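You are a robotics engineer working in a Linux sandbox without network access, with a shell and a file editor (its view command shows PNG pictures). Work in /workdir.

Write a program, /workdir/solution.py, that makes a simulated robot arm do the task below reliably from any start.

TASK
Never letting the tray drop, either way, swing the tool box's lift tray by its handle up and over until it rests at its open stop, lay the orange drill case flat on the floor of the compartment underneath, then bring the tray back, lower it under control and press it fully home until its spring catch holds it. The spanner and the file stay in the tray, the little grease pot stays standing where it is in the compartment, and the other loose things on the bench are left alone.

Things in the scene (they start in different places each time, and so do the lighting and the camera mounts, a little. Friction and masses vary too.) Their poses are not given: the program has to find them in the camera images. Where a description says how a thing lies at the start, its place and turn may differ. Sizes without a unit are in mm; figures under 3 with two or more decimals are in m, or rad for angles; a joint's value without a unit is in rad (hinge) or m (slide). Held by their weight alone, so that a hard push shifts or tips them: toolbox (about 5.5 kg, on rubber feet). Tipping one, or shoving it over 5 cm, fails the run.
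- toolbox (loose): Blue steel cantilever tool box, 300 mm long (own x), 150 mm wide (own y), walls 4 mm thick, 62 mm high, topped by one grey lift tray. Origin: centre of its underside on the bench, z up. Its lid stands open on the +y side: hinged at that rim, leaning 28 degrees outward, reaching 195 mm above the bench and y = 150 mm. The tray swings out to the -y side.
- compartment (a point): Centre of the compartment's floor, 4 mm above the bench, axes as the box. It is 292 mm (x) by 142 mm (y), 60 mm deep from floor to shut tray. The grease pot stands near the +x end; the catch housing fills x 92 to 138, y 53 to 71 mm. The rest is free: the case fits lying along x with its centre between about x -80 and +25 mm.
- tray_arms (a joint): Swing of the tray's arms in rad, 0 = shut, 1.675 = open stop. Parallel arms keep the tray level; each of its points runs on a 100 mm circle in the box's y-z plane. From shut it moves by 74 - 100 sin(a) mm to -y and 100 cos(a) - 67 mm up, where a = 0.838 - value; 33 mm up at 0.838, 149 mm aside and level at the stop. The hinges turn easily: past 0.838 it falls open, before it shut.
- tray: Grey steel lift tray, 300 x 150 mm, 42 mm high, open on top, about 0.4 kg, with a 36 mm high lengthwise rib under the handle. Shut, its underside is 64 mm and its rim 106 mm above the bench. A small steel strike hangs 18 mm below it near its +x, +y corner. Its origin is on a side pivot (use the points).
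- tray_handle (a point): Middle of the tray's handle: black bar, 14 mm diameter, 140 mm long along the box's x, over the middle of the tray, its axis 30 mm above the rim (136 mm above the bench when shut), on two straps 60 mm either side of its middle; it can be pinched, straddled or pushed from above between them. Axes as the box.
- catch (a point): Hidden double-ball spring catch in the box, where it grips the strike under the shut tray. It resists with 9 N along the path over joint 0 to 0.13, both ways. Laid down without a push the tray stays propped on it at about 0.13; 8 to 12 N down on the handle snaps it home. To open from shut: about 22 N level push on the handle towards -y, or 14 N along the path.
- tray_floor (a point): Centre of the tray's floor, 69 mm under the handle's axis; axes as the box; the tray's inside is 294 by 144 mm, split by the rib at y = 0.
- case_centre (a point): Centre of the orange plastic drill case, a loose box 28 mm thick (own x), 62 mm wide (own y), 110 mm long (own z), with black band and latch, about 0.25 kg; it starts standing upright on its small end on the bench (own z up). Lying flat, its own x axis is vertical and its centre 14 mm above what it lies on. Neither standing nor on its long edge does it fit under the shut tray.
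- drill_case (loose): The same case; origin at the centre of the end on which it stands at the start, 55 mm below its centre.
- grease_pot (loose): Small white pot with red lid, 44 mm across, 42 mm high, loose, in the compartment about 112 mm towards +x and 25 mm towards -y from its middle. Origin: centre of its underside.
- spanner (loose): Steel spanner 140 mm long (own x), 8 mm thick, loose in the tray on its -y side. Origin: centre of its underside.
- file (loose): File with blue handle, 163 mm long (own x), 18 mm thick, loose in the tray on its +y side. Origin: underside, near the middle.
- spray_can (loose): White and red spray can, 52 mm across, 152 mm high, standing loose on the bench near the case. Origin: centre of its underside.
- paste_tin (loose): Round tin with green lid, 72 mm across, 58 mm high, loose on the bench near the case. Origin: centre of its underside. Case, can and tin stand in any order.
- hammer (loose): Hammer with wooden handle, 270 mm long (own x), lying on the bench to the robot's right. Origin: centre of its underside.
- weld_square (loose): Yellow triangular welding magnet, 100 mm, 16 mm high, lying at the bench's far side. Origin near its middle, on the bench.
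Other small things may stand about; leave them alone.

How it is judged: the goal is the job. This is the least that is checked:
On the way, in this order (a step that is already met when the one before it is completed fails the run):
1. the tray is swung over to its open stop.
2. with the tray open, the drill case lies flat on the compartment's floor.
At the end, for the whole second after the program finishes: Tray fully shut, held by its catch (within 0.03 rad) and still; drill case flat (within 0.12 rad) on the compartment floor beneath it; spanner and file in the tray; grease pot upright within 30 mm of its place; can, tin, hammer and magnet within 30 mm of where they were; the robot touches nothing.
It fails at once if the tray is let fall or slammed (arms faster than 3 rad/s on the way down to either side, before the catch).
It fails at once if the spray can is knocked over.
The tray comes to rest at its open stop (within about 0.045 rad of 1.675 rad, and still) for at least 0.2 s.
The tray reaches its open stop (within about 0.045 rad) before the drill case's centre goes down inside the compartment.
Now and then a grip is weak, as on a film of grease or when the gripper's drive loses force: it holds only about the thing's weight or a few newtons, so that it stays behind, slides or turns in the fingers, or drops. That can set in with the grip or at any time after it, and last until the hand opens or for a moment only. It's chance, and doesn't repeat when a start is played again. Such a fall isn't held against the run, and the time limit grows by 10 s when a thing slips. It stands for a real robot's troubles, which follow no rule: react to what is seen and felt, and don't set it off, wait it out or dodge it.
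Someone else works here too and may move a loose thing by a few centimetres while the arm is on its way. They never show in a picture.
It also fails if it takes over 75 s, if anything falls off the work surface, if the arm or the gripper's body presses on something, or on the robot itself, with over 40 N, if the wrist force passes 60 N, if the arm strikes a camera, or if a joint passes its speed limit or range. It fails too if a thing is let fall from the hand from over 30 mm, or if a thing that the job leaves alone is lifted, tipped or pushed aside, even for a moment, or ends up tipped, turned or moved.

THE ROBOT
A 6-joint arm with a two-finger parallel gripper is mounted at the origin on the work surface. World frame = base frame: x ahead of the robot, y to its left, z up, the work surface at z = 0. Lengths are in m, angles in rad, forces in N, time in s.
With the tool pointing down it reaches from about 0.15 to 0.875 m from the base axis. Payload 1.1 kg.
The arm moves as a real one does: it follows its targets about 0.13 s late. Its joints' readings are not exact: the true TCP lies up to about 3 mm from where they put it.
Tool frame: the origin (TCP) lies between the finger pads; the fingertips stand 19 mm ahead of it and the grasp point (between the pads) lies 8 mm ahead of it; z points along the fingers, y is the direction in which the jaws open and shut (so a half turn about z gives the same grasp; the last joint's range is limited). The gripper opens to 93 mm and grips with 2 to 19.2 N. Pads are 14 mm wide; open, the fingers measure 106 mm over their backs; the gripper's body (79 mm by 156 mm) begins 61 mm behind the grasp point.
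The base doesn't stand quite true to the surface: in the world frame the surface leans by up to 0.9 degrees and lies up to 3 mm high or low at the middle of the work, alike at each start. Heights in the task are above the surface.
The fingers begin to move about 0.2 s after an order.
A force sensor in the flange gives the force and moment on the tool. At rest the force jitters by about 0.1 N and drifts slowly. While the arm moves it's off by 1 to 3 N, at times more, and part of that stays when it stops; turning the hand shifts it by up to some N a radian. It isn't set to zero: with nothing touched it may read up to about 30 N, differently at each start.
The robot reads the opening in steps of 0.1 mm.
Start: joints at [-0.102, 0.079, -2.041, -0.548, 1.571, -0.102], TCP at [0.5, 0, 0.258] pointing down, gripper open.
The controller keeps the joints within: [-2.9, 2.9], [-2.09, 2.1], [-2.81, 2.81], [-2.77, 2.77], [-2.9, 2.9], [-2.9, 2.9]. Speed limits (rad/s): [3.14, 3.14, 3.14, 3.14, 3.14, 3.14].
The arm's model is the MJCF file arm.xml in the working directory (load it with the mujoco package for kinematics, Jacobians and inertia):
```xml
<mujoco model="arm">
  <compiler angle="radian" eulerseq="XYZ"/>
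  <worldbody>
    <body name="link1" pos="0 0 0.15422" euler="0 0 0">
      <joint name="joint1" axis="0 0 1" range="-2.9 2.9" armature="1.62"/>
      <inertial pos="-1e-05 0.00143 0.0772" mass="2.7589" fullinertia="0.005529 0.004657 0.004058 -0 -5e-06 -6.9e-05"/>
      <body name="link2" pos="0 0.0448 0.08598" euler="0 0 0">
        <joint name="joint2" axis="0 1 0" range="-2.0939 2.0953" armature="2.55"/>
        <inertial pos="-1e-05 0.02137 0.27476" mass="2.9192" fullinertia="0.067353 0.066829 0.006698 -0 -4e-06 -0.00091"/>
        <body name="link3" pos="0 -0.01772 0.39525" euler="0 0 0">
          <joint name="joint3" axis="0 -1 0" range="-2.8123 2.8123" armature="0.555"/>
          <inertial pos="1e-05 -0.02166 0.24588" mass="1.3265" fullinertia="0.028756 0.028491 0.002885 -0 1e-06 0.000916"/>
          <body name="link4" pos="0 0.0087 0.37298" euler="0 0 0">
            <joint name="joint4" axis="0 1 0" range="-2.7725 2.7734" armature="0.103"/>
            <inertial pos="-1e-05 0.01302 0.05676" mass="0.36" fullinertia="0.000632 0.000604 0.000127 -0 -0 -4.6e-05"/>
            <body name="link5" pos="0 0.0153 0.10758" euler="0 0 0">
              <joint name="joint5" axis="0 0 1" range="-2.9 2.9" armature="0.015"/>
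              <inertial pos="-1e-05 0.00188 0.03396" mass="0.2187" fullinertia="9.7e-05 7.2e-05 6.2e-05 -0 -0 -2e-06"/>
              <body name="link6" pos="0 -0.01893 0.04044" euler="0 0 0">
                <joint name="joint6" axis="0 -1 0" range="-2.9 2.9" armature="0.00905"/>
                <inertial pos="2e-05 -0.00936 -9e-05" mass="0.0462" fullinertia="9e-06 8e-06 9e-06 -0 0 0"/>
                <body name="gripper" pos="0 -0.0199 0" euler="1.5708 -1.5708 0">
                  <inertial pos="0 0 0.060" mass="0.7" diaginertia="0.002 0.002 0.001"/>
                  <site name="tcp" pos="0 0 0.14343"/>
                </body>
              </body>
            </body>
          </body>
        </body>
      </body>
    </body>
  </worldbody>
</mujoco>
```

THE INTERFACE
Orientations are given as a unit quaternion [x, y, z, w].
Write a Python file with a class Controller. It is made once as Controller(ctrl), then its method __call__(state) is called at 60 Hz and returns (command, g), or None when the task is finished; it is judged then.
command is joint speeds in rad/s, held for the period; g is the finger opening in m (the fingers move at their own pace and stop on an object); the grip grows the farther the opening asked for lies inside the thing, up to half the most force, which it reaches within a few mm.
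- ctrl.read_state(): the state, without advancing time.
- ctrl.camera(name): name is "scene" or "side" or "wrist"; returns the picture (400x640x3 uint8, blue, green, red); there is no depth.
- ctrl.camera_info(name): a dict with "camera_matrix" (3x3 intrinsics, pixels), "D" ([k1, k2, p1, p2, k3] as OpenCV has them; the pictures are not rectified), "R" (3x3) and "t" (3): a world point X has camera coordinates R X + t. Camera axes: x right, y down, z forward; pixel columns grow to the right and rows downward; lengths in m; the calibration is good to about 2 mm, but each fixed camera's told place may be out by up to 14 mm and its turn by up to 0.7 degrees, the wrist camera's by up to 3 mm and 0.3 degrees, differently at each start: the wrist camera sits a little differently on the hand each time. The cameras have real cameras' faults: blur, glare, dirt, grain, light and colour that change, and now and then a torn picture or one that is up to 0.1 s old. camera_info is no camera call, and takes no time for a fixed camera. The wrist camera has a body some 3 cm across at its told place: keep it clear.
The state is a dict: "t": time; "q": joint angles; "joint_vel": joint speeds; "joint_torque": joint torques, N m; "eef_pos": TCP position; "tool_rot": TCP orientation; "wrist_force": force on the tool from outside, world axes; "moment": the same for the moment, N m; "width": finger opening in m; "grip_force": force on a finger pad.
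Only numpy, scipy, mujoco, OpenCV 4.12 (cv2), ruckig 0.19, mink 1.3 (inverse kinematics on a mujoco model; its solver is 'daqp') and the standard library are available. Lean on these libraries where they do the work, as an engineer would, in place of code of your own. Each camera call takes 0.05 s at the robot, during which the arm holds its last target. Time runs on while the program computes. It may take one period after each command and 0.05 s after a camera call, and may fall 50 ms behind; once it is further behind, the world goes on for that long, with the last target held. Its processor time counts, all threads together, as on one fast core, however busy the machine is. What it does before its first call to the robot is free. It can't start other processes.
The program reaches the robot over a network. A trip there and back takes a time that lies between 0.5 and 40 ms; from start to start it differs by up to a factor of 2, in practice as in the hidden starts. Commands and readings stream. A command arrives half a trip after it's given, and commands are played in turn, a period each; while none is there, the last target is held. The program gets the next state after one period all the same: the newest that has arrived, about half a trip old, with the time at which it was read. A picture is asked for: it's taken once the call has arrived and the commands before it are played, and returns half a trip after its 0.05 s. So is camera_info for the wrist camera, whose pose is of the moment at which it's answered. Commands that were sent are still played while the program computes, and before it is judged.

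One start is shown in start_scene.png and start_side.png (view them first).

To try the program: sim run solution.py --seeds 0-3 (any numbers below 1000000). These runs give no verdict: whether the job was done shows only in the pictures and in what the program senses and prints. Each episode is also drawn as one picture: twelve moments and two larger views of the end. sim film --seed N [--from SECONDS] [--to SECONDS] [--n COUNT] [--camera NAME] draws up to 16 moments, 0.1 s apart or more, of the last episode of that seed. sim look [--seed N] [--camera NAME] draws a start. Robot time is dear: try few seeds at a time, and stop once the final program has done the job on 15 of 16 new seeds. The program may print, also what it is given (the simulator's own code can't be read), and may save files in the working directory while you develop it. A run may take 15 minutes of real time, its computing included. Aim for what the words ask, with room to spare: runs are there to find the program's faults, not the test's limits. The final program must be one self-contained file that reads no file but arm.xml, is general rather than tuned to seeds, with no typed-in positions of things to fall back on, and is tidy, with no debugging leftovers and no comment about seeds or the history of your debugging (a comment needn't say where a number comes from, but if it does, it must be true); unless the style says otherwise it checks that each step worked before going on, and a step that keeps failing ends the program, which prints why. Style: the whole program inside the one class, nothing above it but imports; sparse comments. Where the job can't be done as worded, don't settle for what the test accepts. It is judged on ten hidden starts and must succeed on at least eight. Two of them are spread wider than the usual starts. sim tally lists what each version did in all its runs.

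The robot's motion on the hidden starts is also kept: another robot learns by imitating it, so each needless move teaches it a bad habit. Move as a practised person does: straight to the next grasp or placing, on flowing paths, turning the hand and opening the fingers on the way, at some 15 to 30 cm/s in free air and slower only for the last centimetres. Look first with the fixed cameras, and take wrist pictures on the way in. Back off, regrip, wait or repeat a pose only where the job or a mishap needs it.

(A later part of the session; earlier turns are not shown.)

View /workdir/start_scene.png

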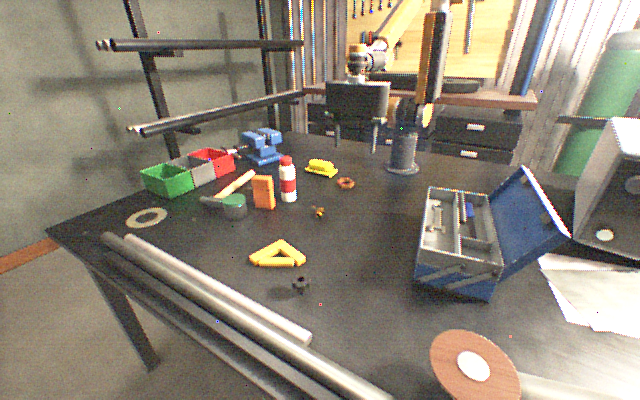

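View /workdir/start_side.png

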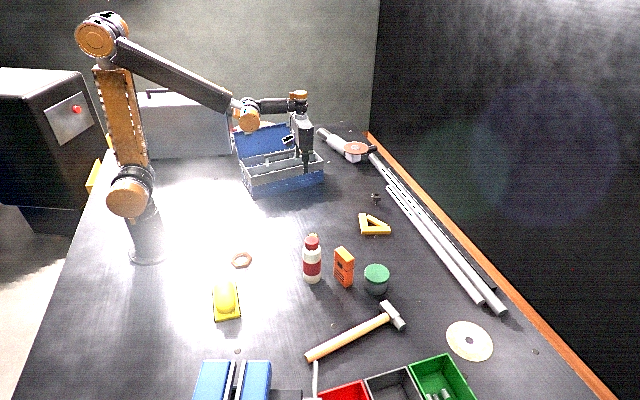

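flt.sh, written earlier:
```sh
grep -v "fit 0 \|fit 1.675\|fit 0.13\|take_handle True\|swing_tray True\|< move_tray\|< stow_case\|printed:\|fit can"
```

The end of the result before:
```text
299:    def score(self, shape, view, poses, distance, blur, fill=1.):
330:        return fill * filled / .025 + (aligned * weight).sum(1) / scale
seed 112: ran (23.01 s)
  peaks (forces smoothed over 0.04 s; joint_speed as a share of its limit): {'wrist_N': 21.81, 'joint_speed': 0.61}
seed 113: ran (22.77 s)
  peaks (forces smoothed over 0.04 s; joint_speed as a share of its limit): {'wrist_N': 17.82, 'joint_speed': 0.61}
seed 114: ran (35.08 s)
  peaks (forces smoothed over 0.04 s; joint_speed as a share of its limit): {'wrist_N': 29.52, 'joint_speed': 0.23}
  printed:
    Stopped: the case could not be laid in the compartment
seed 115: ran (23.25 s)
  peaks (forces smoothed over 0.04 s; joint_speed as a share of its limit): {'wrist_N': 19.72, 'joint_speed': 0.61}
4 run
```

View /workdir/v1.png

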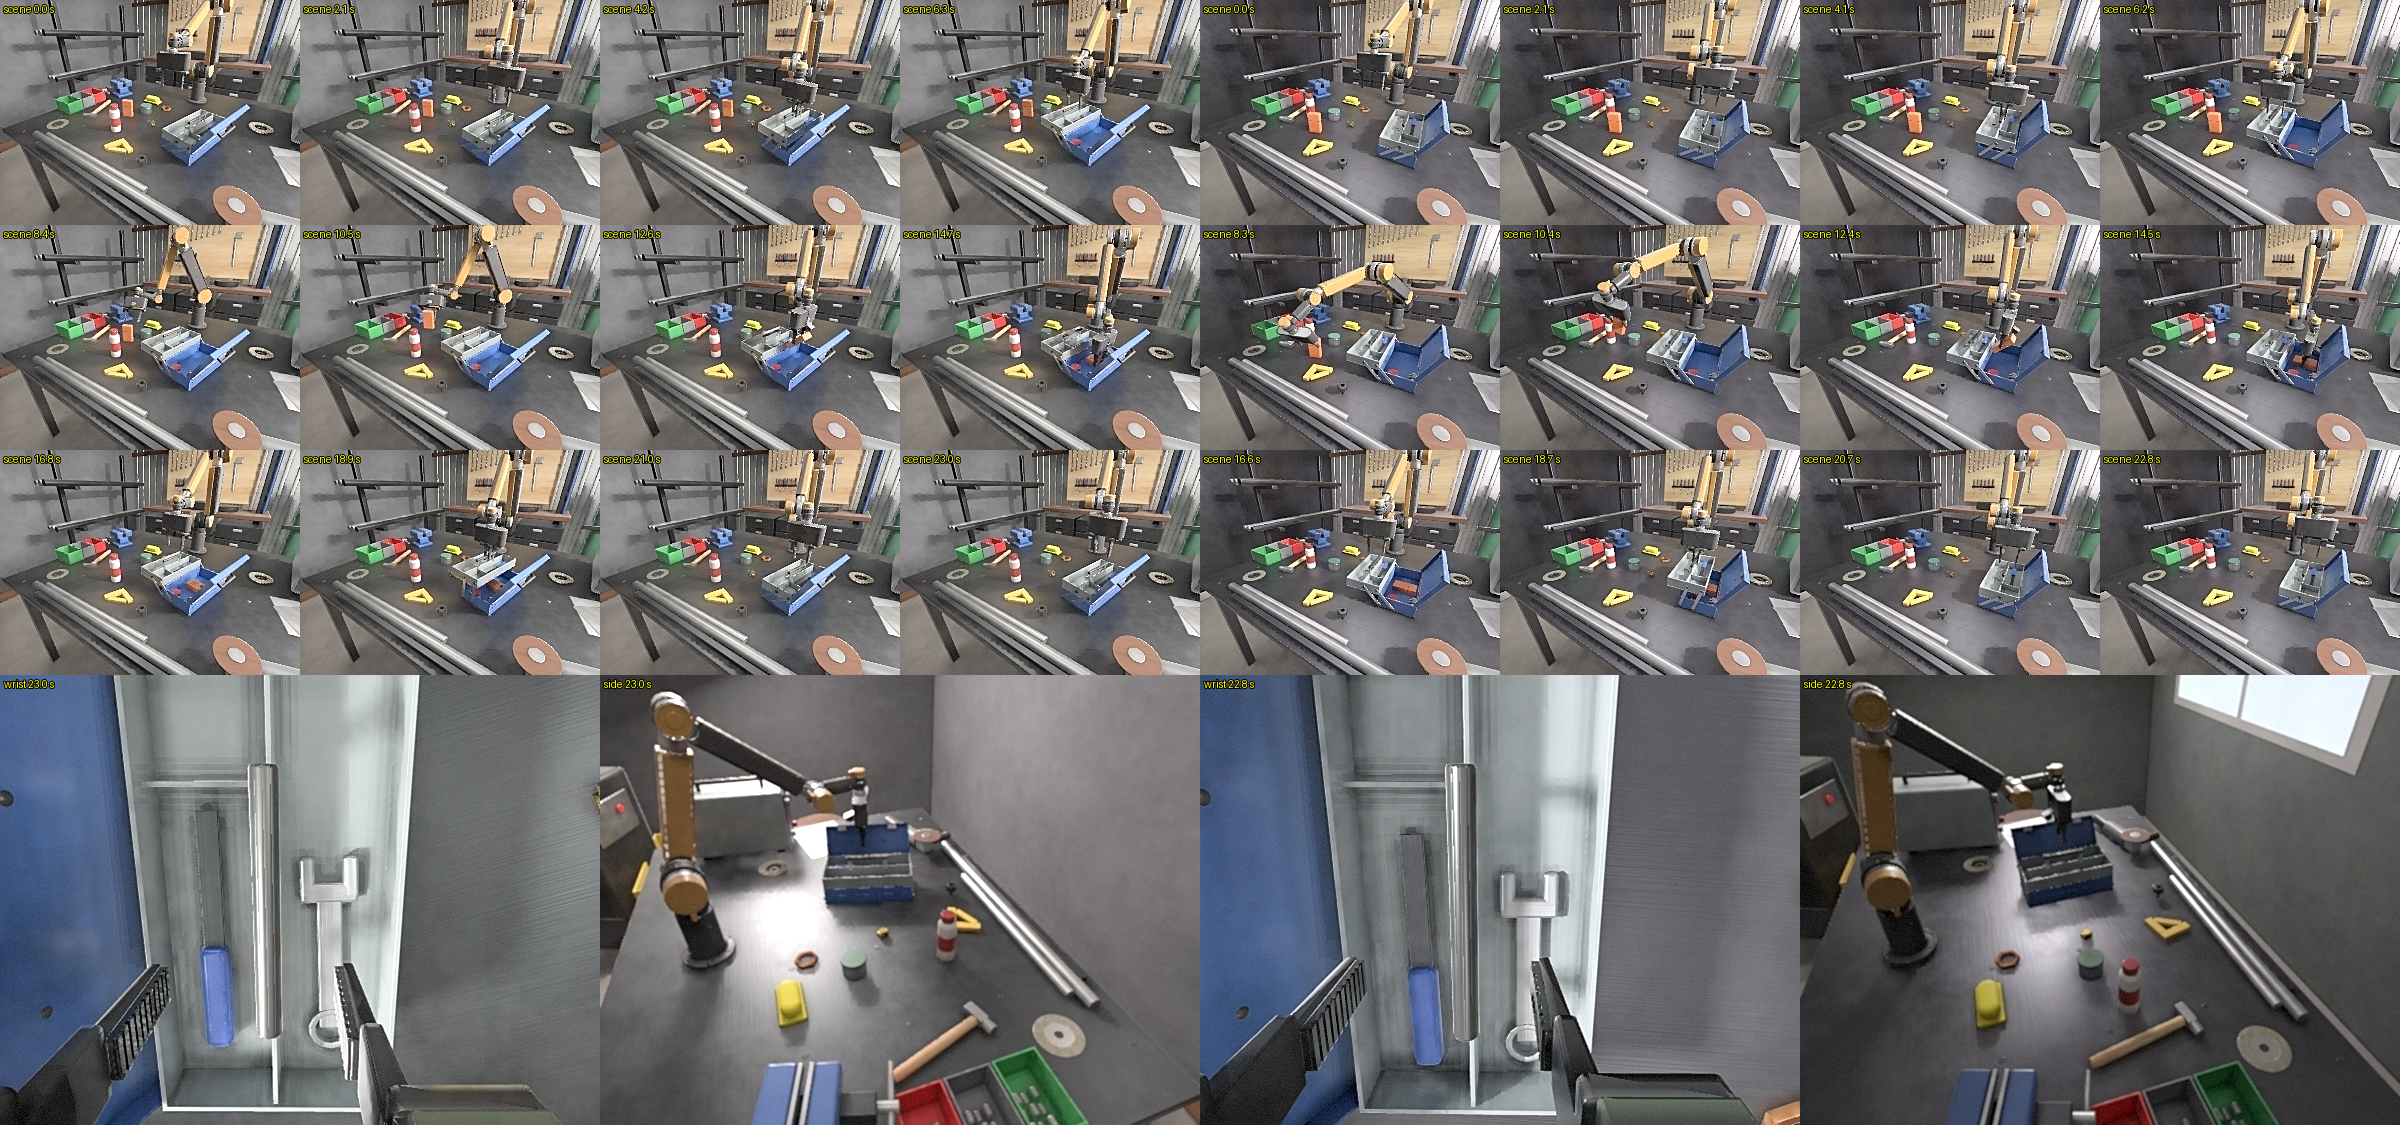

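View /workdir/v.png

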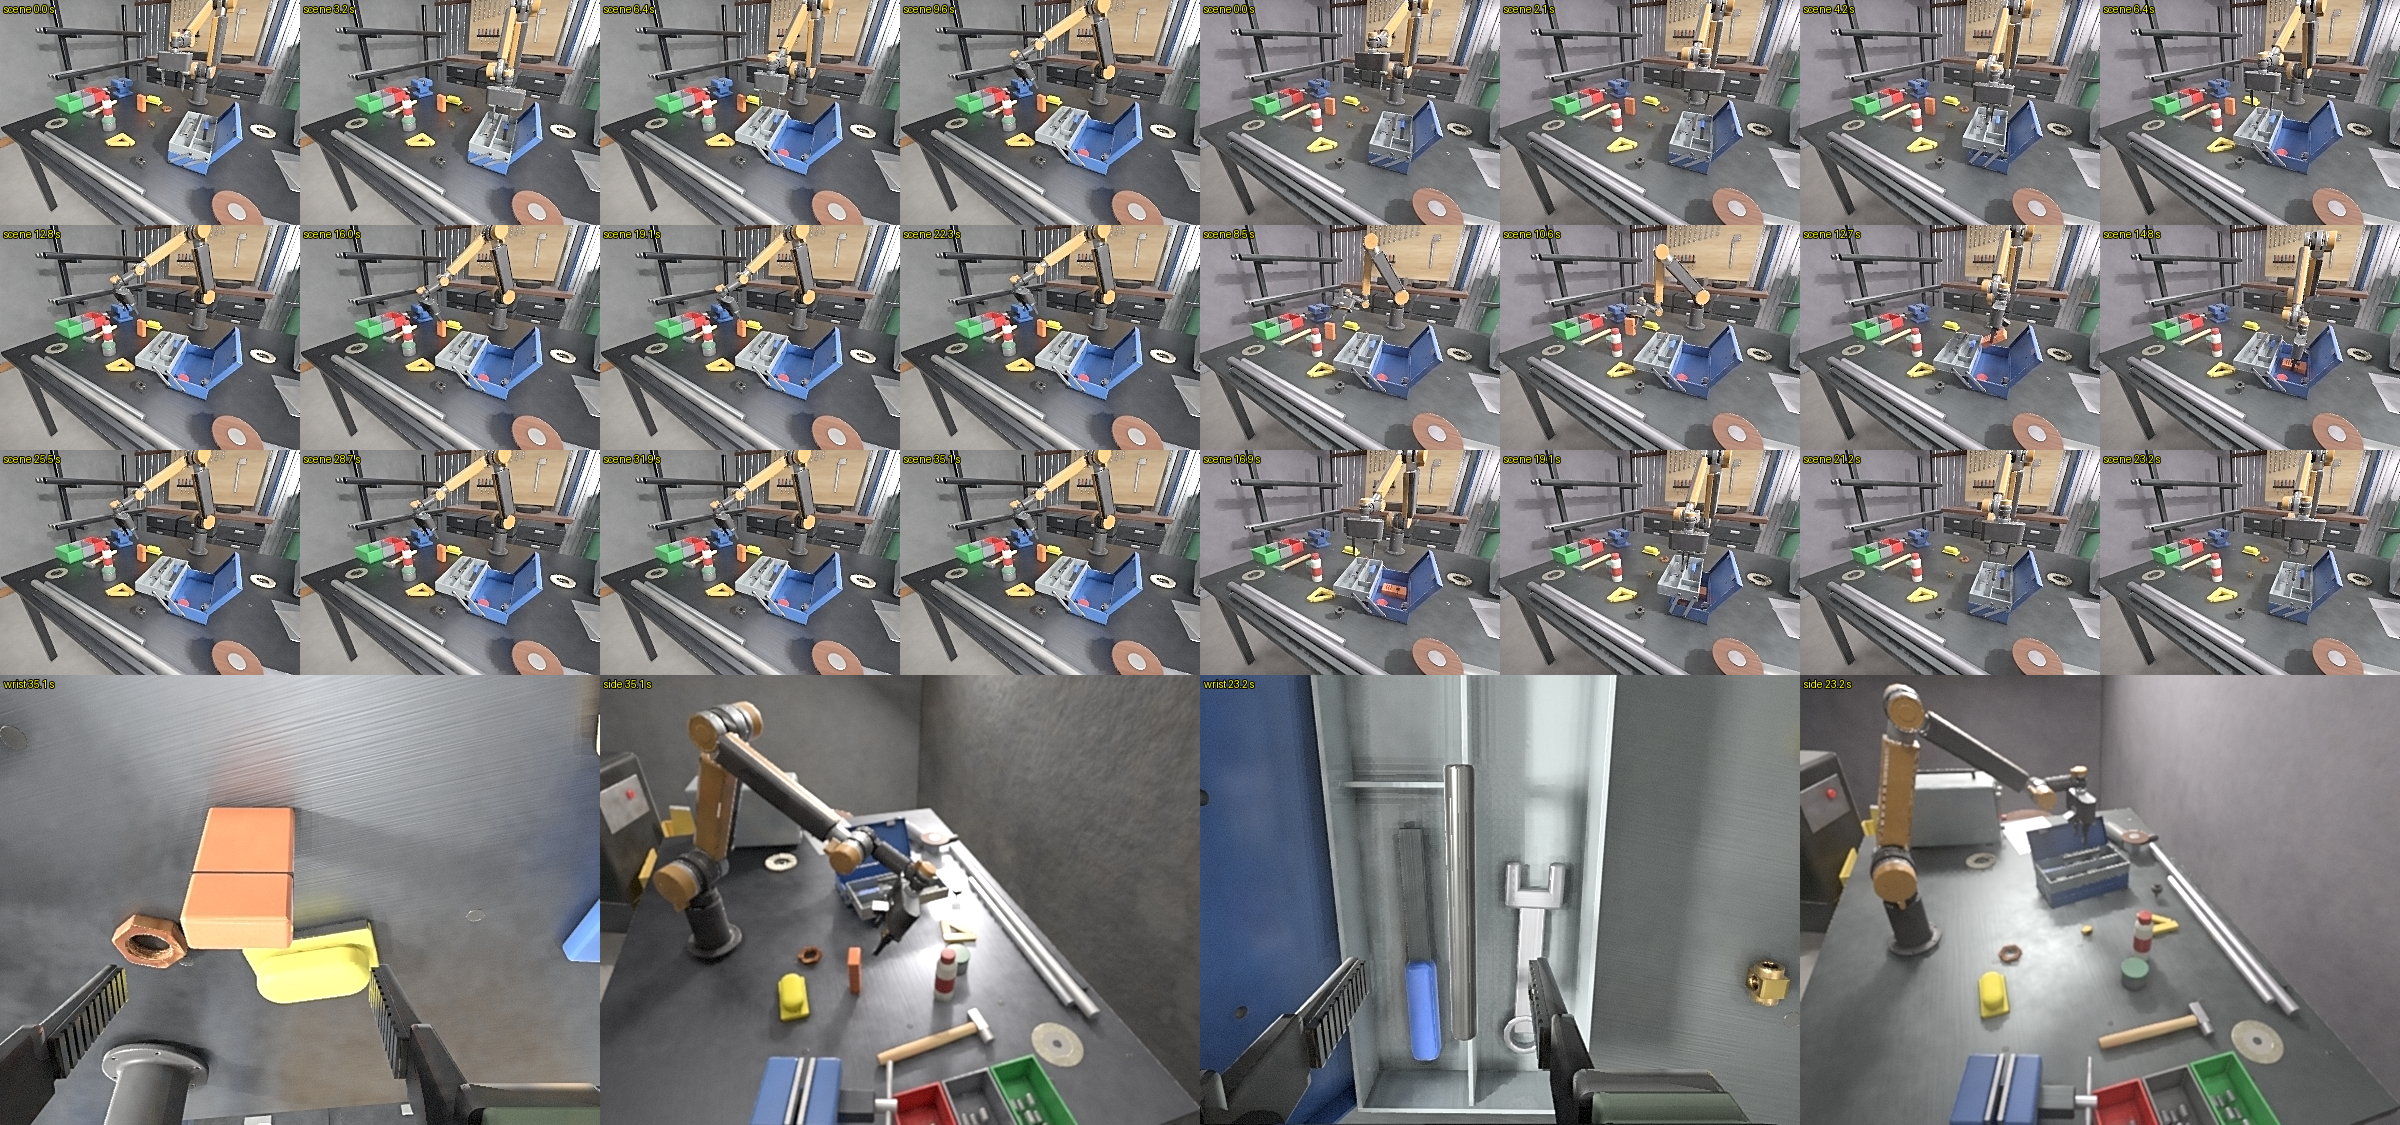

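```bash
cd /workdir && sim film --seed 114 --from 7.6 --to 9.4 --n 12 --camera side; sim run dbg.py --seeds 114 > out.txt; sh dev/flt.sh < out.txt | head -50; cat dev/lg.py
```

```text
picture: /workdir/pics/part_0_114.png
seed 114: ran (26.62 s)
  peaks (forces smoothed over 0.04 s; joint_speed as a share of its limit): {'wrist_N': 26.96, 'joint_speed': 0.61}
    LOG 35
    6.14 fit case ['scene4', 'side5'] p=[ 342 -295   55] rv=[  0.    0.  -13.4] d=[-26 -31   0] s=0.59
    6.29 plan 1 [-0.483   0.1294 -0.866 ] (0, 0.013) 0.0159 1.7481 0
    8.22 fit case ['wrist6'] p=[ 370 -277   53] rv=[  0.    0.  -15.2] d=[28 18 -2] s=0.58
    8.38 < pick missed
    9.79 fit case ['wrist7', 'scene8', 'side9'] p=[ 373 -278   55] rv=[  0.   0. -10.] d=[-15  29   0] s=0.89
    9.88 fit case ['wrist7', 'scene8', 'side9'] p=[ 375 -277   58] rv=[ -2.5   1.7 -11.3] d=[2 1 3] s=0.97
    10.11 fit case ['wrist7', 'scene8', 'side9'] p=[ 373 -278   65] rv=[ 0.   0.  -9.9] d=[-15  29 -55] s=0.67
    10.19 fit case ['wrist7', 'scene8', 'side9'] p=[ 373 -276   57] rv=[ -1.7   3.1 -10.5] d=[ 1  2 -8] s=0.92
    10.39 fit case ['wrist7', 'scene8', 'side9'] p=[ 338 -264   21] rv=[ 12.5  89.4 -12.5] d=[-50  43   7] s=0.39
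    10.47 fit case ['wrist7', 'scene8', 'side9'] p=[ 340 -266   30] rv=[ 20.6 102.8 -11. ] d=[ 2 -1  9] s=0.53
    10.74 fit case ['wrist7', 'scene8', 'side9'] p=[ 350 -259   45] rv=[ 43.5 129.1 -15.5] d=[  6   4 -25] s=0.43
    10.94 fit case ['wrist7', 'scene8', 'side9'] p=[ 343 -283   31] rv=[ 89.5 -10.7 -10.7] d=[-45  25   0] s=0.58
    11.01 fit case ['wrist7', 'scene8', 'side9'] p=[ 343 -283   54] rv=[ 86.  -14.6 -10.6] d=[ 0 -1 23] s=0.67
    11.21 fit case ['wrist7', 'scene8', 'side9'] p=[ 343 -284   58] rv=[ 89.5 -11.3 -11.3] d=[-45  23 -38] s=0.58
    11.28 fit case ['wrist7', 'scene8', 'side9'] p=[ 343 -283   58] rv=[ 87.4 -11.3 -10.1] d=[0 1 0] s=0.67
    11.28 < find_case 
    11.36 plan 1 [-0.4925  0.0865 -0.866 ] (0, 0.013) 0.0152 1.7424 0
    12.18 fit case ['wrist10'] p=[ 370 -277   53] rv=[  0.    0.  -14.4] d=[-2  1 -3] s=0.55
    13.43 < pick held
    16.20 fit case ['wrist11'] p=[504 133 132] rv=[-28.9 -32.9 -79.1] d=[-1  3 -4] s=0.86
    16.25 fit case ['wrist11'] p=[506 121 117] rv=[-15.8 -18.1 -81.7] d=[  1  -9 -19] s=0.87
    18.23 < put_down True
    20.25 fit case ['wrist12'] p=[505 154  10] rv=[-63.6 -72.7 -63.6] d=[2 4 2] s=0.54
    20.27 fit case ['wrist12'] p=[505 154  10] rv=[-63.6 -72.7 -63.6] d=[0 0 0] s=0.54
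    20.27 < lies_flat True
seed 114 drawn, picture: /workdir/pics/film_66_114.png
1 run
import pickle,sys,numpy as np
def load(k):
    out=[]
    with open(f'logs/{int(k):03d}.pkl','rb') as f:
        try:
            while True: out.append(pickle.load(f))
        except Exception: pass
    return out
if __name__=='__main__':
    exec(open('dev/full.py').read()); c=Controller(None)
    L=[r for r in load(sys.argv[1]) if r[0]=='st']; a,b,n=float(sys.argv[2]),float(sys.argv[3]),int(sys.argv[4])
    L=[r for r in L if a<=r[1]['t']<=b and r[4] is not None]; f0=np.mean([r[1]['wrist_force'] for r in L[:5]],0)
    for i in range(0,len(L),n):
        _,st,q,g,B,dt=L[i]; Bi=np.linalg.inv(B); p=(Bi@c.forward(st['q']))[:3,3]*1e3; pc=(Bi@c.forward(q))[:3,3]*1e3
        f=B[:3,:3].T@(np.mean([r[1]['wrist_force'] for r in L[i:i+n]],0)-f0)
        print(f"{st['t']:6.2f} p {p[0]:6.1f} {p[1]:6.1f} {p[2]:6.1f} cmd-p {pc[0]-p[0]:5.1f} {pc[1]-p[1]:5.1f} {pc[2]-p[2]:5.1f} F {f[0]:5.1f} {f[1]:5.1f} {f[2]:5.1f} g {g*1e3:4.0f} w {st['width']*1e3:5.1f} gf {st['grip_force']:4.1f} cpu {max(r[5] for r in L[i:i+n])*1e3:.0f}")
```

View /workdir/pics/part_0_114.png

```bash
cd /workdir && python dev/lg.py 35 6.0 9.2 4; python - <<'E'
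import sys; sys.path.insert(0,'dev')
from lg import load
import numpy as np
np.set_printoptions(precision=2,suppress=True,linewidth=200)
L=[r for r in load(35) if r[0]=='st']
for r in L:
    s=r[1]
    if 7.9<s['t']<8.8 or 12.0<s['t']<13.3 and int(s['t']*60)%6==0: print(f"{s['t']:.2f}",s['q'],s['wrist_force'],s['moment'],s['joint_torque'])
E
```

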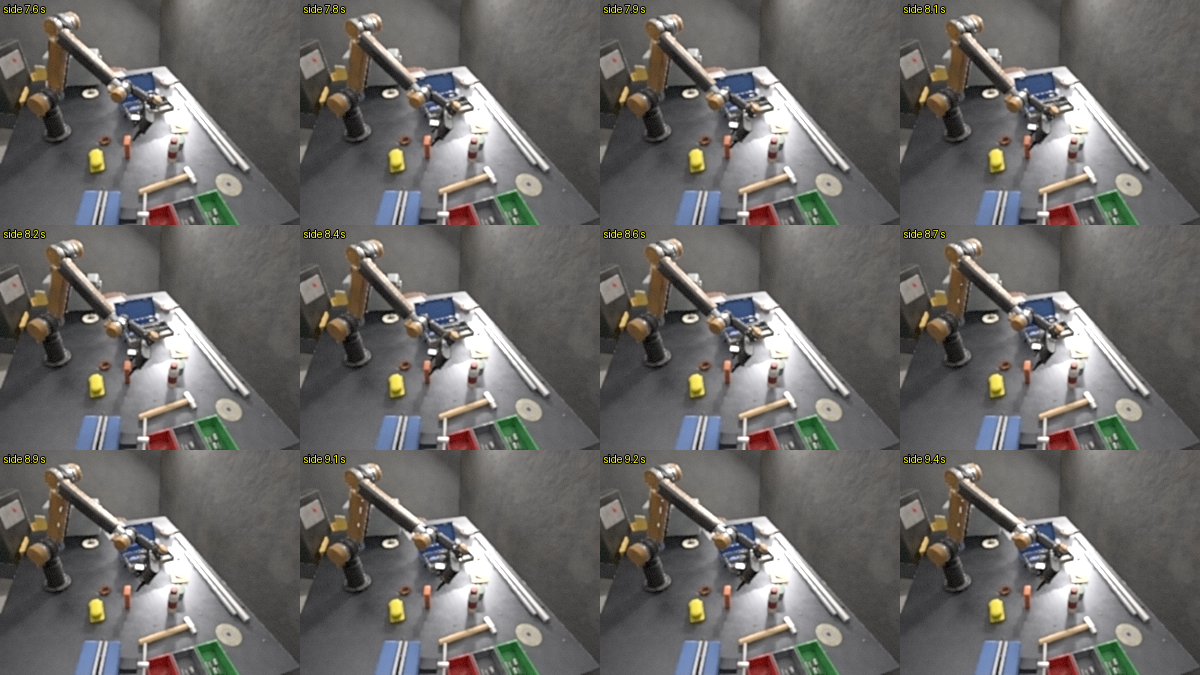

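```text
  6.01 p   -9.6 -149.6  131.2 cmd-p  -0.1   0.1   0.2 F   0.0  -0.0   0.0 g   70 w  31.1 gf  0.0 cpu 15
  6.08 p   -9.6 -149.7  131.1 cmd-p  -0.0   0.1   2.1 F  -0.0  -0.0  -0.1 g   70 w  49.7 gf  0.0 cpu 15
  6.14 p   -9.8 -149.7  131.2 cmd-p   0.2   0.1   7.0 F  -0.3  -0.1  -0.6 g   70 w  64.6 gf  0.0 cpu 14
  6.21 p   -9.9 -149.7  132.7 cmd-p   0.4   0.1  13.8 F  -0.1   0.3  -1.3 g   70 w  68.7 gf  0.0 cpu 13
  6.28 p   -9.9 -149.7  137.1 cmd-p   0.3   0.2  20.1 F   0.3   0.5  -0.8 g   70 w  69.7 gf  0.0 cpu 12
  6.34 p   -9.6 -149.8  144.9 cmd-p  -0.3  -0.4  23.8 F  -0.6   0.4  -1.2 g   88 w  69.9 gf  0.0 cpu 1
  6.41 p   -9.3 -149.9  155.1 cmd-p  -2.5  -3.7  24.7 F  -0.2   0.9  -0.4 g   88 w  69.9 gf  0.0 cpu 0
  6.47 p   -9.5 -150.1  166.4 cmd-p  -6.6 -11.3  22.8 F  -0.1   0.8  -0.1 g   88 w  69.9 gf  0.0 cpu 0
  6.54 p  -11.0 -152.8  177.5 cmd-p -12.0 -21.0  18.4 F   0.4   0.4  -0.5 g   88 w  74.8 gf  0.0 cpu 0
  6.61 p  -14.8 -159.7  187.2 cmd-p -16.8 -29.4  12.5 F  -0.6   1.4  -0.8 g   88 w  84.5 gf  0.0 cpu 1
  6.67 p  -20.5 -170.9  194.9 cmd-p -20.3 -34.2   6.2 F  -1.8   1.0  -0.8 g   88 w  87.1 gf  0.0 cpu 0
  6.74 p  -27.8 -185.2  200.2 cmd-p -22.2 -36.1   1.2 F  -0.1  -0.2  -0.5 g   88 w  87.8 gf  0.0 cpu 1
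  6.81 p  -36.7 -200.8  202.2 cmd-p -22.5 -36.7  -1.4 F  -0.7  -0.4  -1.1 g   88 w  87.9 gf  0.0 cpu 0
  6.88 p  -46.5 -216.7  202.3 cmd-p -22.1 -36.9  -2.5 F  -0.4  -1.3  -0.1 g   88 w  88.0 gf  0.0 cpu 0
  6.94 p  -55.8 -232.8  201.9 cmd-p -22.2 -36.8  -3.6 F  -0.5  -1.8  -1.0 g   88 w  88.0 gf  0.0 cpu 0
  7.01 p  -65.2 -249.0  201.1 cmd-p -22.3 -36.7  -4.7 F  -0.5  -0.5  -0.4 g   88 w  88.0 gf  0.0 cpu 0
  7.08 p  -74.3 -265.1  200.7 cmd-p -22.6 -36.5  -6.5 F  -0.4  -0.3  -0.3 g   88 w  88.0 gf  0.0 cpu 0
  7.14 p  -83.5 -281.2  199.4 cmd-p -22.8 -36.2  -7.7 F  -1.0  -0.3  -0.8 g   88 w  88.0 gf  0.0 cpu 0
  7.21 p  -92.9 -297.2  197.3 cmd-p -23.0 -36.0  -8.5 F   1.4  -1.8  -0.2 g   88 w  88.0 gf  0.0 cpu 1
  7.28 p -102.4 -313.1  194.9 cmd-p -23.1 -35.6  -9.1 F   1.5  -0.4  -1.3 g   88 w  88.0 gf  0.0 cpu 1
  7.34 p -111.9 -328.9  192.1 cmd-p -22.9 -34.6  -9.7 F   0.8   1.2  -2.4 g   88 w  88.0 gf  0.0 cpu 0
  7.41 p -121.3 -344.5  189.0 cmd-p -22.3 -32.8 -10.1 F   1.6  -0.1  -1.9 g   88 w  88.0 gf  0.0 cpu 1
  7.47 p -130.6 -359.4  185.7 cmd-p -21.2 -30.2 -10.3 F   0.3  -1.5  -2.5 g   88 w  88.0 gf  0.0 cpu 0
  7.54 p -139.5 -373.4  182.2 cmd-p -19.8 -27.3 -10.3 F   0.1  -1.7  -1.9 g   88 w  88.0 gf  0.0 cpu 1
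  7.61 p -147.8 -386.1  178.7 cmd-p -18.3 -24.4 -10.3 F   1.0  -1.3  -2.5 g   88 w  88.0 gf  0.0 cpu 0
  7.67 p -155.6 -397.6  175.1 cmd-p -16.9 -21.5 -10.4 F   0.3  -2.4  -1.4 g   88 w  88.0 gf  0.0 cpu 0
  7.74 p -162.6 -407.8  171.5 cmd-p -15.7 -18.6 -10.7 F  -0.4  -2.1  -2.5 g   88 w  88.0 gf  0.0 cpu 0
  7.81 p -169.2 -416.7  167.7 cmd-p -14.6 -15.5 -11.3 F   0.5  -2.4  -2.0 g   88 w  88.0 gf  0.0 cpu 0
  7.88 p -175.5 -424.3  163.5 cmd-p -13.3 -12.3 -11.8 F  -0.3  -2.5  -2.7 g   88 w  88.0 gf  0.0 cpu 0
  7.94 p -180.8 -431.0  159.3 cmd-p -12.2  -8.2 -12.4 F   0.1  -2.2  -2.9 g   88 w  88.0 gf  0.0 cpu 1
  8.01 p -185.8 -436.1  154.6 cmd-p -10.8  -4.1 -12.6 F   0.0  -2.7  -2.8 g   88 w  88.0 gf  0.0 cpu 1
  8.07 p -190.6 -438.9  149.4 cmd-p  -8.8  -0.9 -12.0 F  -0.3  -2.4  -2.6 g   88 w  88.0 gf  0.0 cpu 17
  8.20 p -196.9 -440.0  141.0 cmd-p  -5.0   1.3  -8.2 F   0.2  -1.8  -2.8 g   88 w  88.0 gf  0.0 cpu 17
  8.27 p -198.5 -440.1  138.2 cmd-p  -5.8   2.4 -10.0 F   0.4  -1.8  -3.1 g   88 w  88.0 gf  0.0 cpu 1
  8.33 p -200.4 -439.5  134.5 cmd-p  -5.1   3.2 -10.6 F   1.3  -0.3   9.7 g   88 w  88.0 gf  0.0 cpu 0
  8.40 p -200.4 -439.6  132.6 cmd-p  -0.2   0.1   0.2 F   1.8   3.4  26.7 g   90 w  88.0 gf 11.3 cpu 0
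  8.47 p -199.5 -440.0  132.6 cmd-p  -0.5   0.3   1.4 F   1.2   1.9  13.9 g   90 w  88.0 gf  9.9 cpu 0
  8.53 p -199.7 -440.0  133.1 cmd-p   1.6  -0.5   4.4 F   0.7   0.1   3.8 g   90 w  88.0 gf  4.2 cpu 0
  8.60 p -200.1 -440.1  133.7 cmd-p   5.2  -1.8  10.0 F  -0.2  -1.9  -2.5 g   90 w  88.4 gf  0.6 cpu 0
  8.67 p -199.4 -440.4  135.7 cmd-p   9.0  -3.3  16.4 F  -0.7  -1.7  -3.1 g   90 w  89.6 gf  0.0 cpu 0
  8.73 p -196.4 -441.7  141.1 cmd-p  11.0  -4.0  20.4 F   0.3  -1.2  -2.9 g   90 w  89.9 gf  0.0 cpu 1
  8.80 p -191.9 -443.8  149.2 cmd-p  11.9  -4.2  22.5 F   0.2  -1.7  -3.3 g   90 w  89.9 gf  0.0 cpu 0
  8.87 p -187.0 -445.9  158.3 cmd-p  12.5  -4.3  23.9 F   0.4  -2.0  -3.0 g   90 w  89.9 gf  0.0 cpu 0
  8.93 p -181.7 -448.1  168.3 cmd-p  11.9  -3.9  23.1 F   0.8  -0.9  -2.1 g   90 w  89.9 gf  0.0 cpu 0
  9.00 p -176.3 -450.4  178.4 cmd-p   9.5  -2.8  18.8 F   0.5  -1.4  -2.2 g   90 w  89.9 gf  0.0 cpu 0
  9.07 p -171.4 -452.4  187.5 cmd-p   5.9  -1.3  12.1 F   0.6  -1.9  -2.4 g   90 w  89.9 gf  0.0 cpu 0
  9.13 p -168.1 -453.7  194.0 cmd-p   2.7  -0.1   6.0 F   0.2  -1.2  -2.3 g   90 w  89.9 gf  0.0 cpu 0
  9.20 p -166.3 -454.3  197.6 cmd-p   0.9   0.5   2.4 F   0.1  -1.7  -3.2 g   90 w  89.9 gf  0.0 cpu 0
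7.91 [-0.65  0.41 -1.81 -0.17  1.38 -0.35] [ 0.93 -0.51 -0.54] [-0.05 -0.15  0.  ] [ -0.48 -13.04   6.44  -1.64  -0.2   -0.1 ]
7.92 [-0.66  0.41 -1.81 -0.17  1.38 -0.35] [ 1.53 -0.44  0.05] [-0.06 -0.16 -0.02] [ -0.43 -13.06   5.8   -1.53  -0.18  -0.1 ]
7.94 [-0.66  0.41 -1.81 -0.17  1.37 -0.35] [ 1.82 -0.37  0.28] [-0.09 -0.19  0.01] [ -0.38 -12.87   5.43  -1.4   -0.18  -0.1 ]
7.96 [-0.66  0.41 -1.81 -0.18  1.37 -0.36] [ 1.16 -0.47 -1.01] [-0.09 -0.19  0.  ] [ -0.29 -12.83   5.33  -1.37  -0.17  -0.11]
7.97 [-0.67  0.41 -1.81 -0.18  1.37 -0.36] [ 0.99 -1.11 -0.98] [-0.07 -0.19  0.01] [ -0.24 -12.74   5.31  -1.35  -0.18  -0.1 ]
7.99 [-0.67  0.42 -1.82 -0.18  1.37 -0.36] [ 1.37 -1.37 -1.36] [-0.1  -0.17 -0.01] [ -0.17 -12.74   5.39  -1.37  -0.18  -0.1 ]
8.01 [-0.67  0.42 -1.82 -0.19  1.37 -0.36] [ 0.81 -1.22 -1.09] [-0.08 -0.18  0.01] [ -0.14 -12.75   5.51  -1.39  -0.18  -0.1 ]
8.03 [-0.68  0.42 -1.82 -0.19  1.37 -0.36] [ 1.6  -1.52 -0.93] [-0.08 -0.15  0.  ] [ -0.11 -12.78   5.63  -1.4   -0.17  -0.1 ]
8.04 [-0.68  0.42 -1.82 -0.19  1.37 -0.37] [ 1.72 -1.61 -0.29] [-0.07 -0.15  0.  ] [ -0.1  -12.83   5.74  -1.4   -0.18  -0.1 ]
8.06 [-0.68  0.42 -1.82 -0.2   1.37 -0.37] [ 1.22 -0.98 -0.09] [-0.09 -0.15 -0.01] [ -0.1  -12.84   5.83  -1.41  -0.18  -0.09]
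8.07 [-0.68  0.42 -1.83 -0.2   1.37 -0.37] [ 1.08 -1.96 -0.56] [-0.08 -0.16  0.  ] [ -0.11 -12.86   5.88  -1.41  -0.19  -0.1 ]
8.15 [-0.69  0.43 -1.84 -0.22  1.36 -0.38] [ 0.86 -1.31 -0.32] [-0.08 -0.16 -0.  ] [  0.08 -13.69   6.87  -1.29  -0.18  -0.1 ]
8.17 [-0.69  0.43 -1.84 -0.22  1.36 -0.38] [ 1.12 -0.71 -0.36] [-0.07 -0.18 -0.01] [  0.04 -13.95   7.12  -1.34  -0.18  -0.1 ]
8.18 [-0.69  0.43 -1.84 -0.22  1.36 -0.38] [ 1.05 -0.21 -0.72] [-0.05 -0.16 -0.  ] [ -0.24 -13.78   6.89  -1.45  -0.2   -0.09]
8.20 [-0.69  0.43 -1.84 -0.22  1.36 -0.38] [ 1.38 -0.65 -0.45] [-0.06 -0.15 -0.01] [ -0.6  -13.31   6.46  -1.52  -0.2   -0.09]
8.22 [-0.69  0.43 -1.85 -0.23  1.36 -0.38] [ 1.12 -0.7  -0.14] [-0.06 -0.2  -0.01] [ -0.91 -12.75   6.02  -1.51  -0.21  -0.1 ]
8.23 [-0.69  0.43 -1.85 -0.23  1.36 -0.38] [ 1.8  -0.34 -1.24] [-0.09 -0.16 -0.03] [ -1.12 -12.26   5.69  -1.45  -0.21  -0.09]
8.25 [-0.69  0.43 -1.85 -0.23  1.36 -0.38] [ 1.29 -0.21 -0.74] [-0.08 -0.17 -0.03] [ -1.26 -11.85   5.46  -1.4   -0.2   -0.09]
8.27 [-0.69  0.43 -1.85 -0.23  1.36 -0.38] [ 1.63 -0.56 -0.8 ] [-0.09 -0.18 -0.02] [ -1.36 -11.58   5.35  -1.38  -0.21  -0.09]
8.28 [-0.69  0.43 -1.85 -0.24  1.36 -0.38] [ 1.83  0.06 -1.53] [-0.1  -0.17 -0.01] [ -1.41 -11.43   5.33  -1.36  -0.2   -0.09]
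8.30 [-0.69  0.43 -1.86 -0.24  1.36 -0.38] [ 1.53 -0.39 -1.03] [-0.08 -0.17 -0.03] [ -1.45 -11.35   5.38  -1.37  -0.21  -0.1 ]
8.32 [-0.7   0.44 -1.86 -0.24  1.36 -0.38] [ 1.63 -0.51 -0.53] [-0.1  -0.17 -0.01] [ -1.42 -11.35   5.46  -1.38  -0.21  -0.09]
8.33 [-0.7   0.44 -1.86 -0.25  1.36 -0.38] [ 1.43 -0.17 -0.26] [-0.07 -0.19  0.01] [ -1.37 -11.38   5.58  -1.39  -0.21  -0.1 ]
8.35 [-0.7   0.44 -1.86 -0.25  1.36 -0.38] [2.59 0.28 7.36] [ 0.71  0.33 -0.16] [ -1.24 -11.2    5.37  -1.37  -0.27   0.04]
8.37 [-0.7   0.44 -1.87 -0.25  1.36 -0.38] [ 3.22  1.33 17.26] [ 1.48  0.95 -0.25] [-1.54 -8.09  2.63 -1.1  -0.49  0.26]
8.38 [-0.7   0.44 -1.87 -0.26  1.36 -0.39] [ 1.88  3.53 22.89] [ 2.18  1.53 -0.31] [-1.95 -3.99  0.34 -1.22 -0.67  0.47]
8.40 [-0.7   0.44 -1.87 -0.26  1.36 -0.39] [ 2.07  4.69 25.56] [ 2.43  1.7  -0.39] [-2.22 -1.67 -0.65 -1.38 -0.78  0.51]
8.42 [-0.7   0.44 -1.87 -0.26  1.36 -0.39] [ 1.56  5.2  30.18] [ 2.82  1.99 -0.44] [-1.87  0.39 -1.59 -1.39 -0.88  0.6 ]
8.43 [-0.7   0.44 -1.87 -0.27  1.36 -0.39] [ 2.57  5.22 32.12] [ 2.97  2.07 -0.46] [-1.27 -3.3  -0.1  -0.79 -0.97  0.63]
8.45 [-0.7   0.44 -1.87 -0.27  1.36 -0.39] [ 3.28  4.53 27.47] [ 2.65  1.69 -0.46] [-0.88 -6.14  1.48 -0.8  -0.97  0.55]
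8.47 [-0.7   0.44 -1.87 -0.27  1.36 -0.39] [ 2.17  4.08 22.3 ] [ 2.28  1.4  -0.42] [-0.63 -7.76  2.6  -0.69 -0.87  0.49]
8.48 [-0.7   0.44 -1.87 -0.27  1.36 -0.39] [ 2.28  3.56 16.92] [ 1.81  0.97 -0.38] [-0.43 -9.25  3.73 -0.77 -0.81  0.43]
8.50 [-0.7   0.44 -1.87 -0.27  1.36 -0.39] [ 1.87  3.13 13.68] [ 1.53  0.8  -0.34] [ -0.25 -10.53   4.58  -0.87  -0.75   0.37]
8.52 [-0.7   0.44 -1.87 -0.27  1.36 -0.39] [ 1.65  2.61 11.19] [ 1.27  0.63 -0.28] [ -0.05 -11.69   5.28  -0.94  -0.71   0.33]
8.53 [-0.7   0.44 -1.87 -0.26  1.36 -0.39] [1.37 2.19 9.04] [ 1.06  0.52 -0.26] [  0.18 -12.76   5.92  -0.96  -0.66   0.3 ]
8.55 [-0.7   0.44 -1.87 -0.26  1.36 -0.39] [1.9  1.84 7.05] [ 0.87  0.38 -0.2 ] [  0.48 -13.82   6.51  -0.94  -0.63   0.28]
8.57 [-0.7   0.44 -1.87 -0.26  1.36 -0.39] [1.94 1.34 4.76] [ 0.61  0.24 -0.15] [  0.85 -14.76   7.14  -0.91  -0.54   0.25]
8.58 [-0.7   0.44 -1.86 -0.26  1.36 -0.39] [1.4  0.59 2.83] [ 0.35  0.11 -0.09] [  1.15 -15.77   7.81  -0.88  -0.39   0.2 ]
8.60 [-0.7   0.44 -1.86 -0.26  1.36 -0.39] [ 0.99 -0.28  0.98] [ 0.06 -0.01  0.  ] [  1.49 -16.9    8.48  -0.83  -0.19   0.15]
8.62 [-0.7   0.44 -1.86 -0.25  1.36 -0.39] [ 1.26 -0.62 -0.75] [-0.07 -0.17 -0.  ] [  1.94 -18.21   9.07  -0.73  -0.17   0.09]
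8.63 [-0.7   0.44 -1.86 -0.25  1.36 -0.39] [ 1.06 -0.84 -0.71] [-0.06 -0.17 -0.  ] [  2.06 -19.42   9.54  -0.75  -0.14   0.1 ]
8.65 [-0.7   0.44 -1.86 -0.25  1.36 -0.39] [ 0.85 -0.57 -0.83] [-0.06 -0.18  0.  ] [  2.1  -19.97   9.74  -0.79  -0.08   0.1 ]
8.67 [-0.7   0.44 -1.86 -0.24  1.36 -0.38] [ 0.39 -0.82 -0.8 ] [-0.04 -0.19 -0.  ] [  2.14 -20.3    9.91  -0.83  -0.03   0.1 ]
8.68 [-0.7   0.44 -1.85 -0.24  1.36 -0.38] [ 0.11 -0.57 -1.06] [-0.06 -0.18 -0.02] [  2.11 -20.36   9.93  -0.83  -0.01   0.1 ]
8.70 [-0.7   0.44 -1.85 -0.24  1.36 -0.38] [ 0.64 -0.22 -1.07] [-0.05 -0.19  0.  ] [  2.1  -20.3    9.88  -0.82  -0.03   0.1 ]
8.72 [-0.69  0.43 -1.85 -0.23  1.36 -0.38] [ 0.91 -0.25 -0.96] [-0.06 -0.18 -0.02] [  1.99 -20.01   9.74  -0.82  -0.02   0.09]
8.73 [-0.69  0.43 -1.84 -0.22  1.36 -0.38] [ 1.03 -0.45 -0.87] [-0.08 -0.18 -0.01] [  1.86 -19.53   9.49  -0.79  -0.03   0.1 ]
8.75 [-0.69  0.43 -1.84 -0.22  1.36 -0.38] [ 1.4   0.55 -0.05] [-0.07 -0.2  -0.01] [  1.77 -19.08   9.31  -0.76  -0.01   0.1 ]
8.77 [-0.69  0.43 -1.83 -0.21  1.36 -0.38] [ 1.63  1.   -0.72] [-0.06 -0.16 -0.01] [  1.71 -18.74   9.18  -0.73  -0.02   0.1 ]
8.78 [-0.69  0.43 -1.83 -0.21  1.36 -0.38] [ 1.55 -0.32 -1.54] [-0.06 -0.18 -0.01] [  1.66 -18.47   9.1   -0.73  -0.02   0.1 ]
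12.01 [-0.62  0.45 -1.77 -0.17  1.36 -0.39] [1.01 0.07 0.05] [-0.05 -0.18 -0.01] [  0.34 -13.45   6.65  -1.41  -0.23  -0.09]
12.10 [-0.62  0.45 -1.79 -0.2   1.36 -0.39] [ 2.47 -0.29 -0.78] [-0.05 -0.2  -0.04] [  0.1  -14.12   7.4   -1.3   -0.21  -0.09]
12.20 [-0.62  0.46 -1.81 -0.22  1.35 -0.39] [ 1.85  0.69 -0.45] [-0.05 -0.18 -0.  ] [ -2.05 -12.35   5.66  -1.4   -0.22  -0.09]
12.30 [-0.62  0.46 -1.82 -0.24  1.35 -0.4 ] [ 1.58 -0.18  0.54] [-0.04 -0.17 -0.02] [ -1.63 -11.98   5.73  -1.4   -0.21  -0.1 ]
12.40 [-0.63  0.46 -1.84 -0.26  1.35 -0.4 ] [ 0.7   1.06 -0.2 ] [-0.05 -0.18 -0.02] [ -1.55 -12.13   5.77  -1.43  -0.21  -0.09]
12.50 [-0.63  0.47 -1.86 -0.28  1.35 -0.4 ] [ 2.    0.18 -0.27] [-0.04 -0.19 -0.02] [ -1.61 -11.99   5.61  -1.41  -0.09   0.12]
12.60 [-0.64  0.48 -1.88 -0.31  1.35 -0.39] [ 0.48  0.48 -1.2 ] [-0.04 -0.18 -0.02] [ -1.47 -12.16   5.58  -1.41  -0.02   0.1 ]
12.70 [-0.64  0.49 -1.9  -0.33  1.36 -0.39] [ 1.54 -0.6  -0.47] [-0.04 -0.19 -0.  ] [ -1.34 -12.41   5.55  -1.41  -0.02   0.1 ]
12.80 [-0.65  0.5  -1.91 -0.36  1.36 -0.38] [ 2.14  0.6  -0.46] [-0.04 -0.17 -0.01] [ -1.31 -12.43   5.4   -1.41  -0.02   0.1 ]
12.90 [-0.65  0.5  -1.93 -0.38  1.36 -0.38] [ 1.42 -0.2   0.  ] [-0.06 -0.18 -0.03] [ -1.33 -12.42   5.26  -1.4   -0.02   0.1 ]
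13.00 [-0.66  0.51 -1.94 -0.4   1.36 -0.37] [ 1.91  0.32 -0.2 ] [-0.05 -0.16 -0.01] [ -1.28 -12.57   5.18  -1.38  -0.02   0.09]
13.10 [-0.66  0.52 -1.95 -0.41  1.37 -0.37] [ 2.58 -0.28 -0.76] [-0.07 -0.15 -0.01] [ -1.07 -13.25   5.33  -1.37  -0.01   0.09]
13.20 [-0.66  0.52 -1.96 -0.42  1.37 -0.36] [ 1.55 -0.24 -0.6 ] [-0.07 -0.18 -0.02] [ -1.01 -13.51   5.32  -1.37  -0.01   0.09]
```

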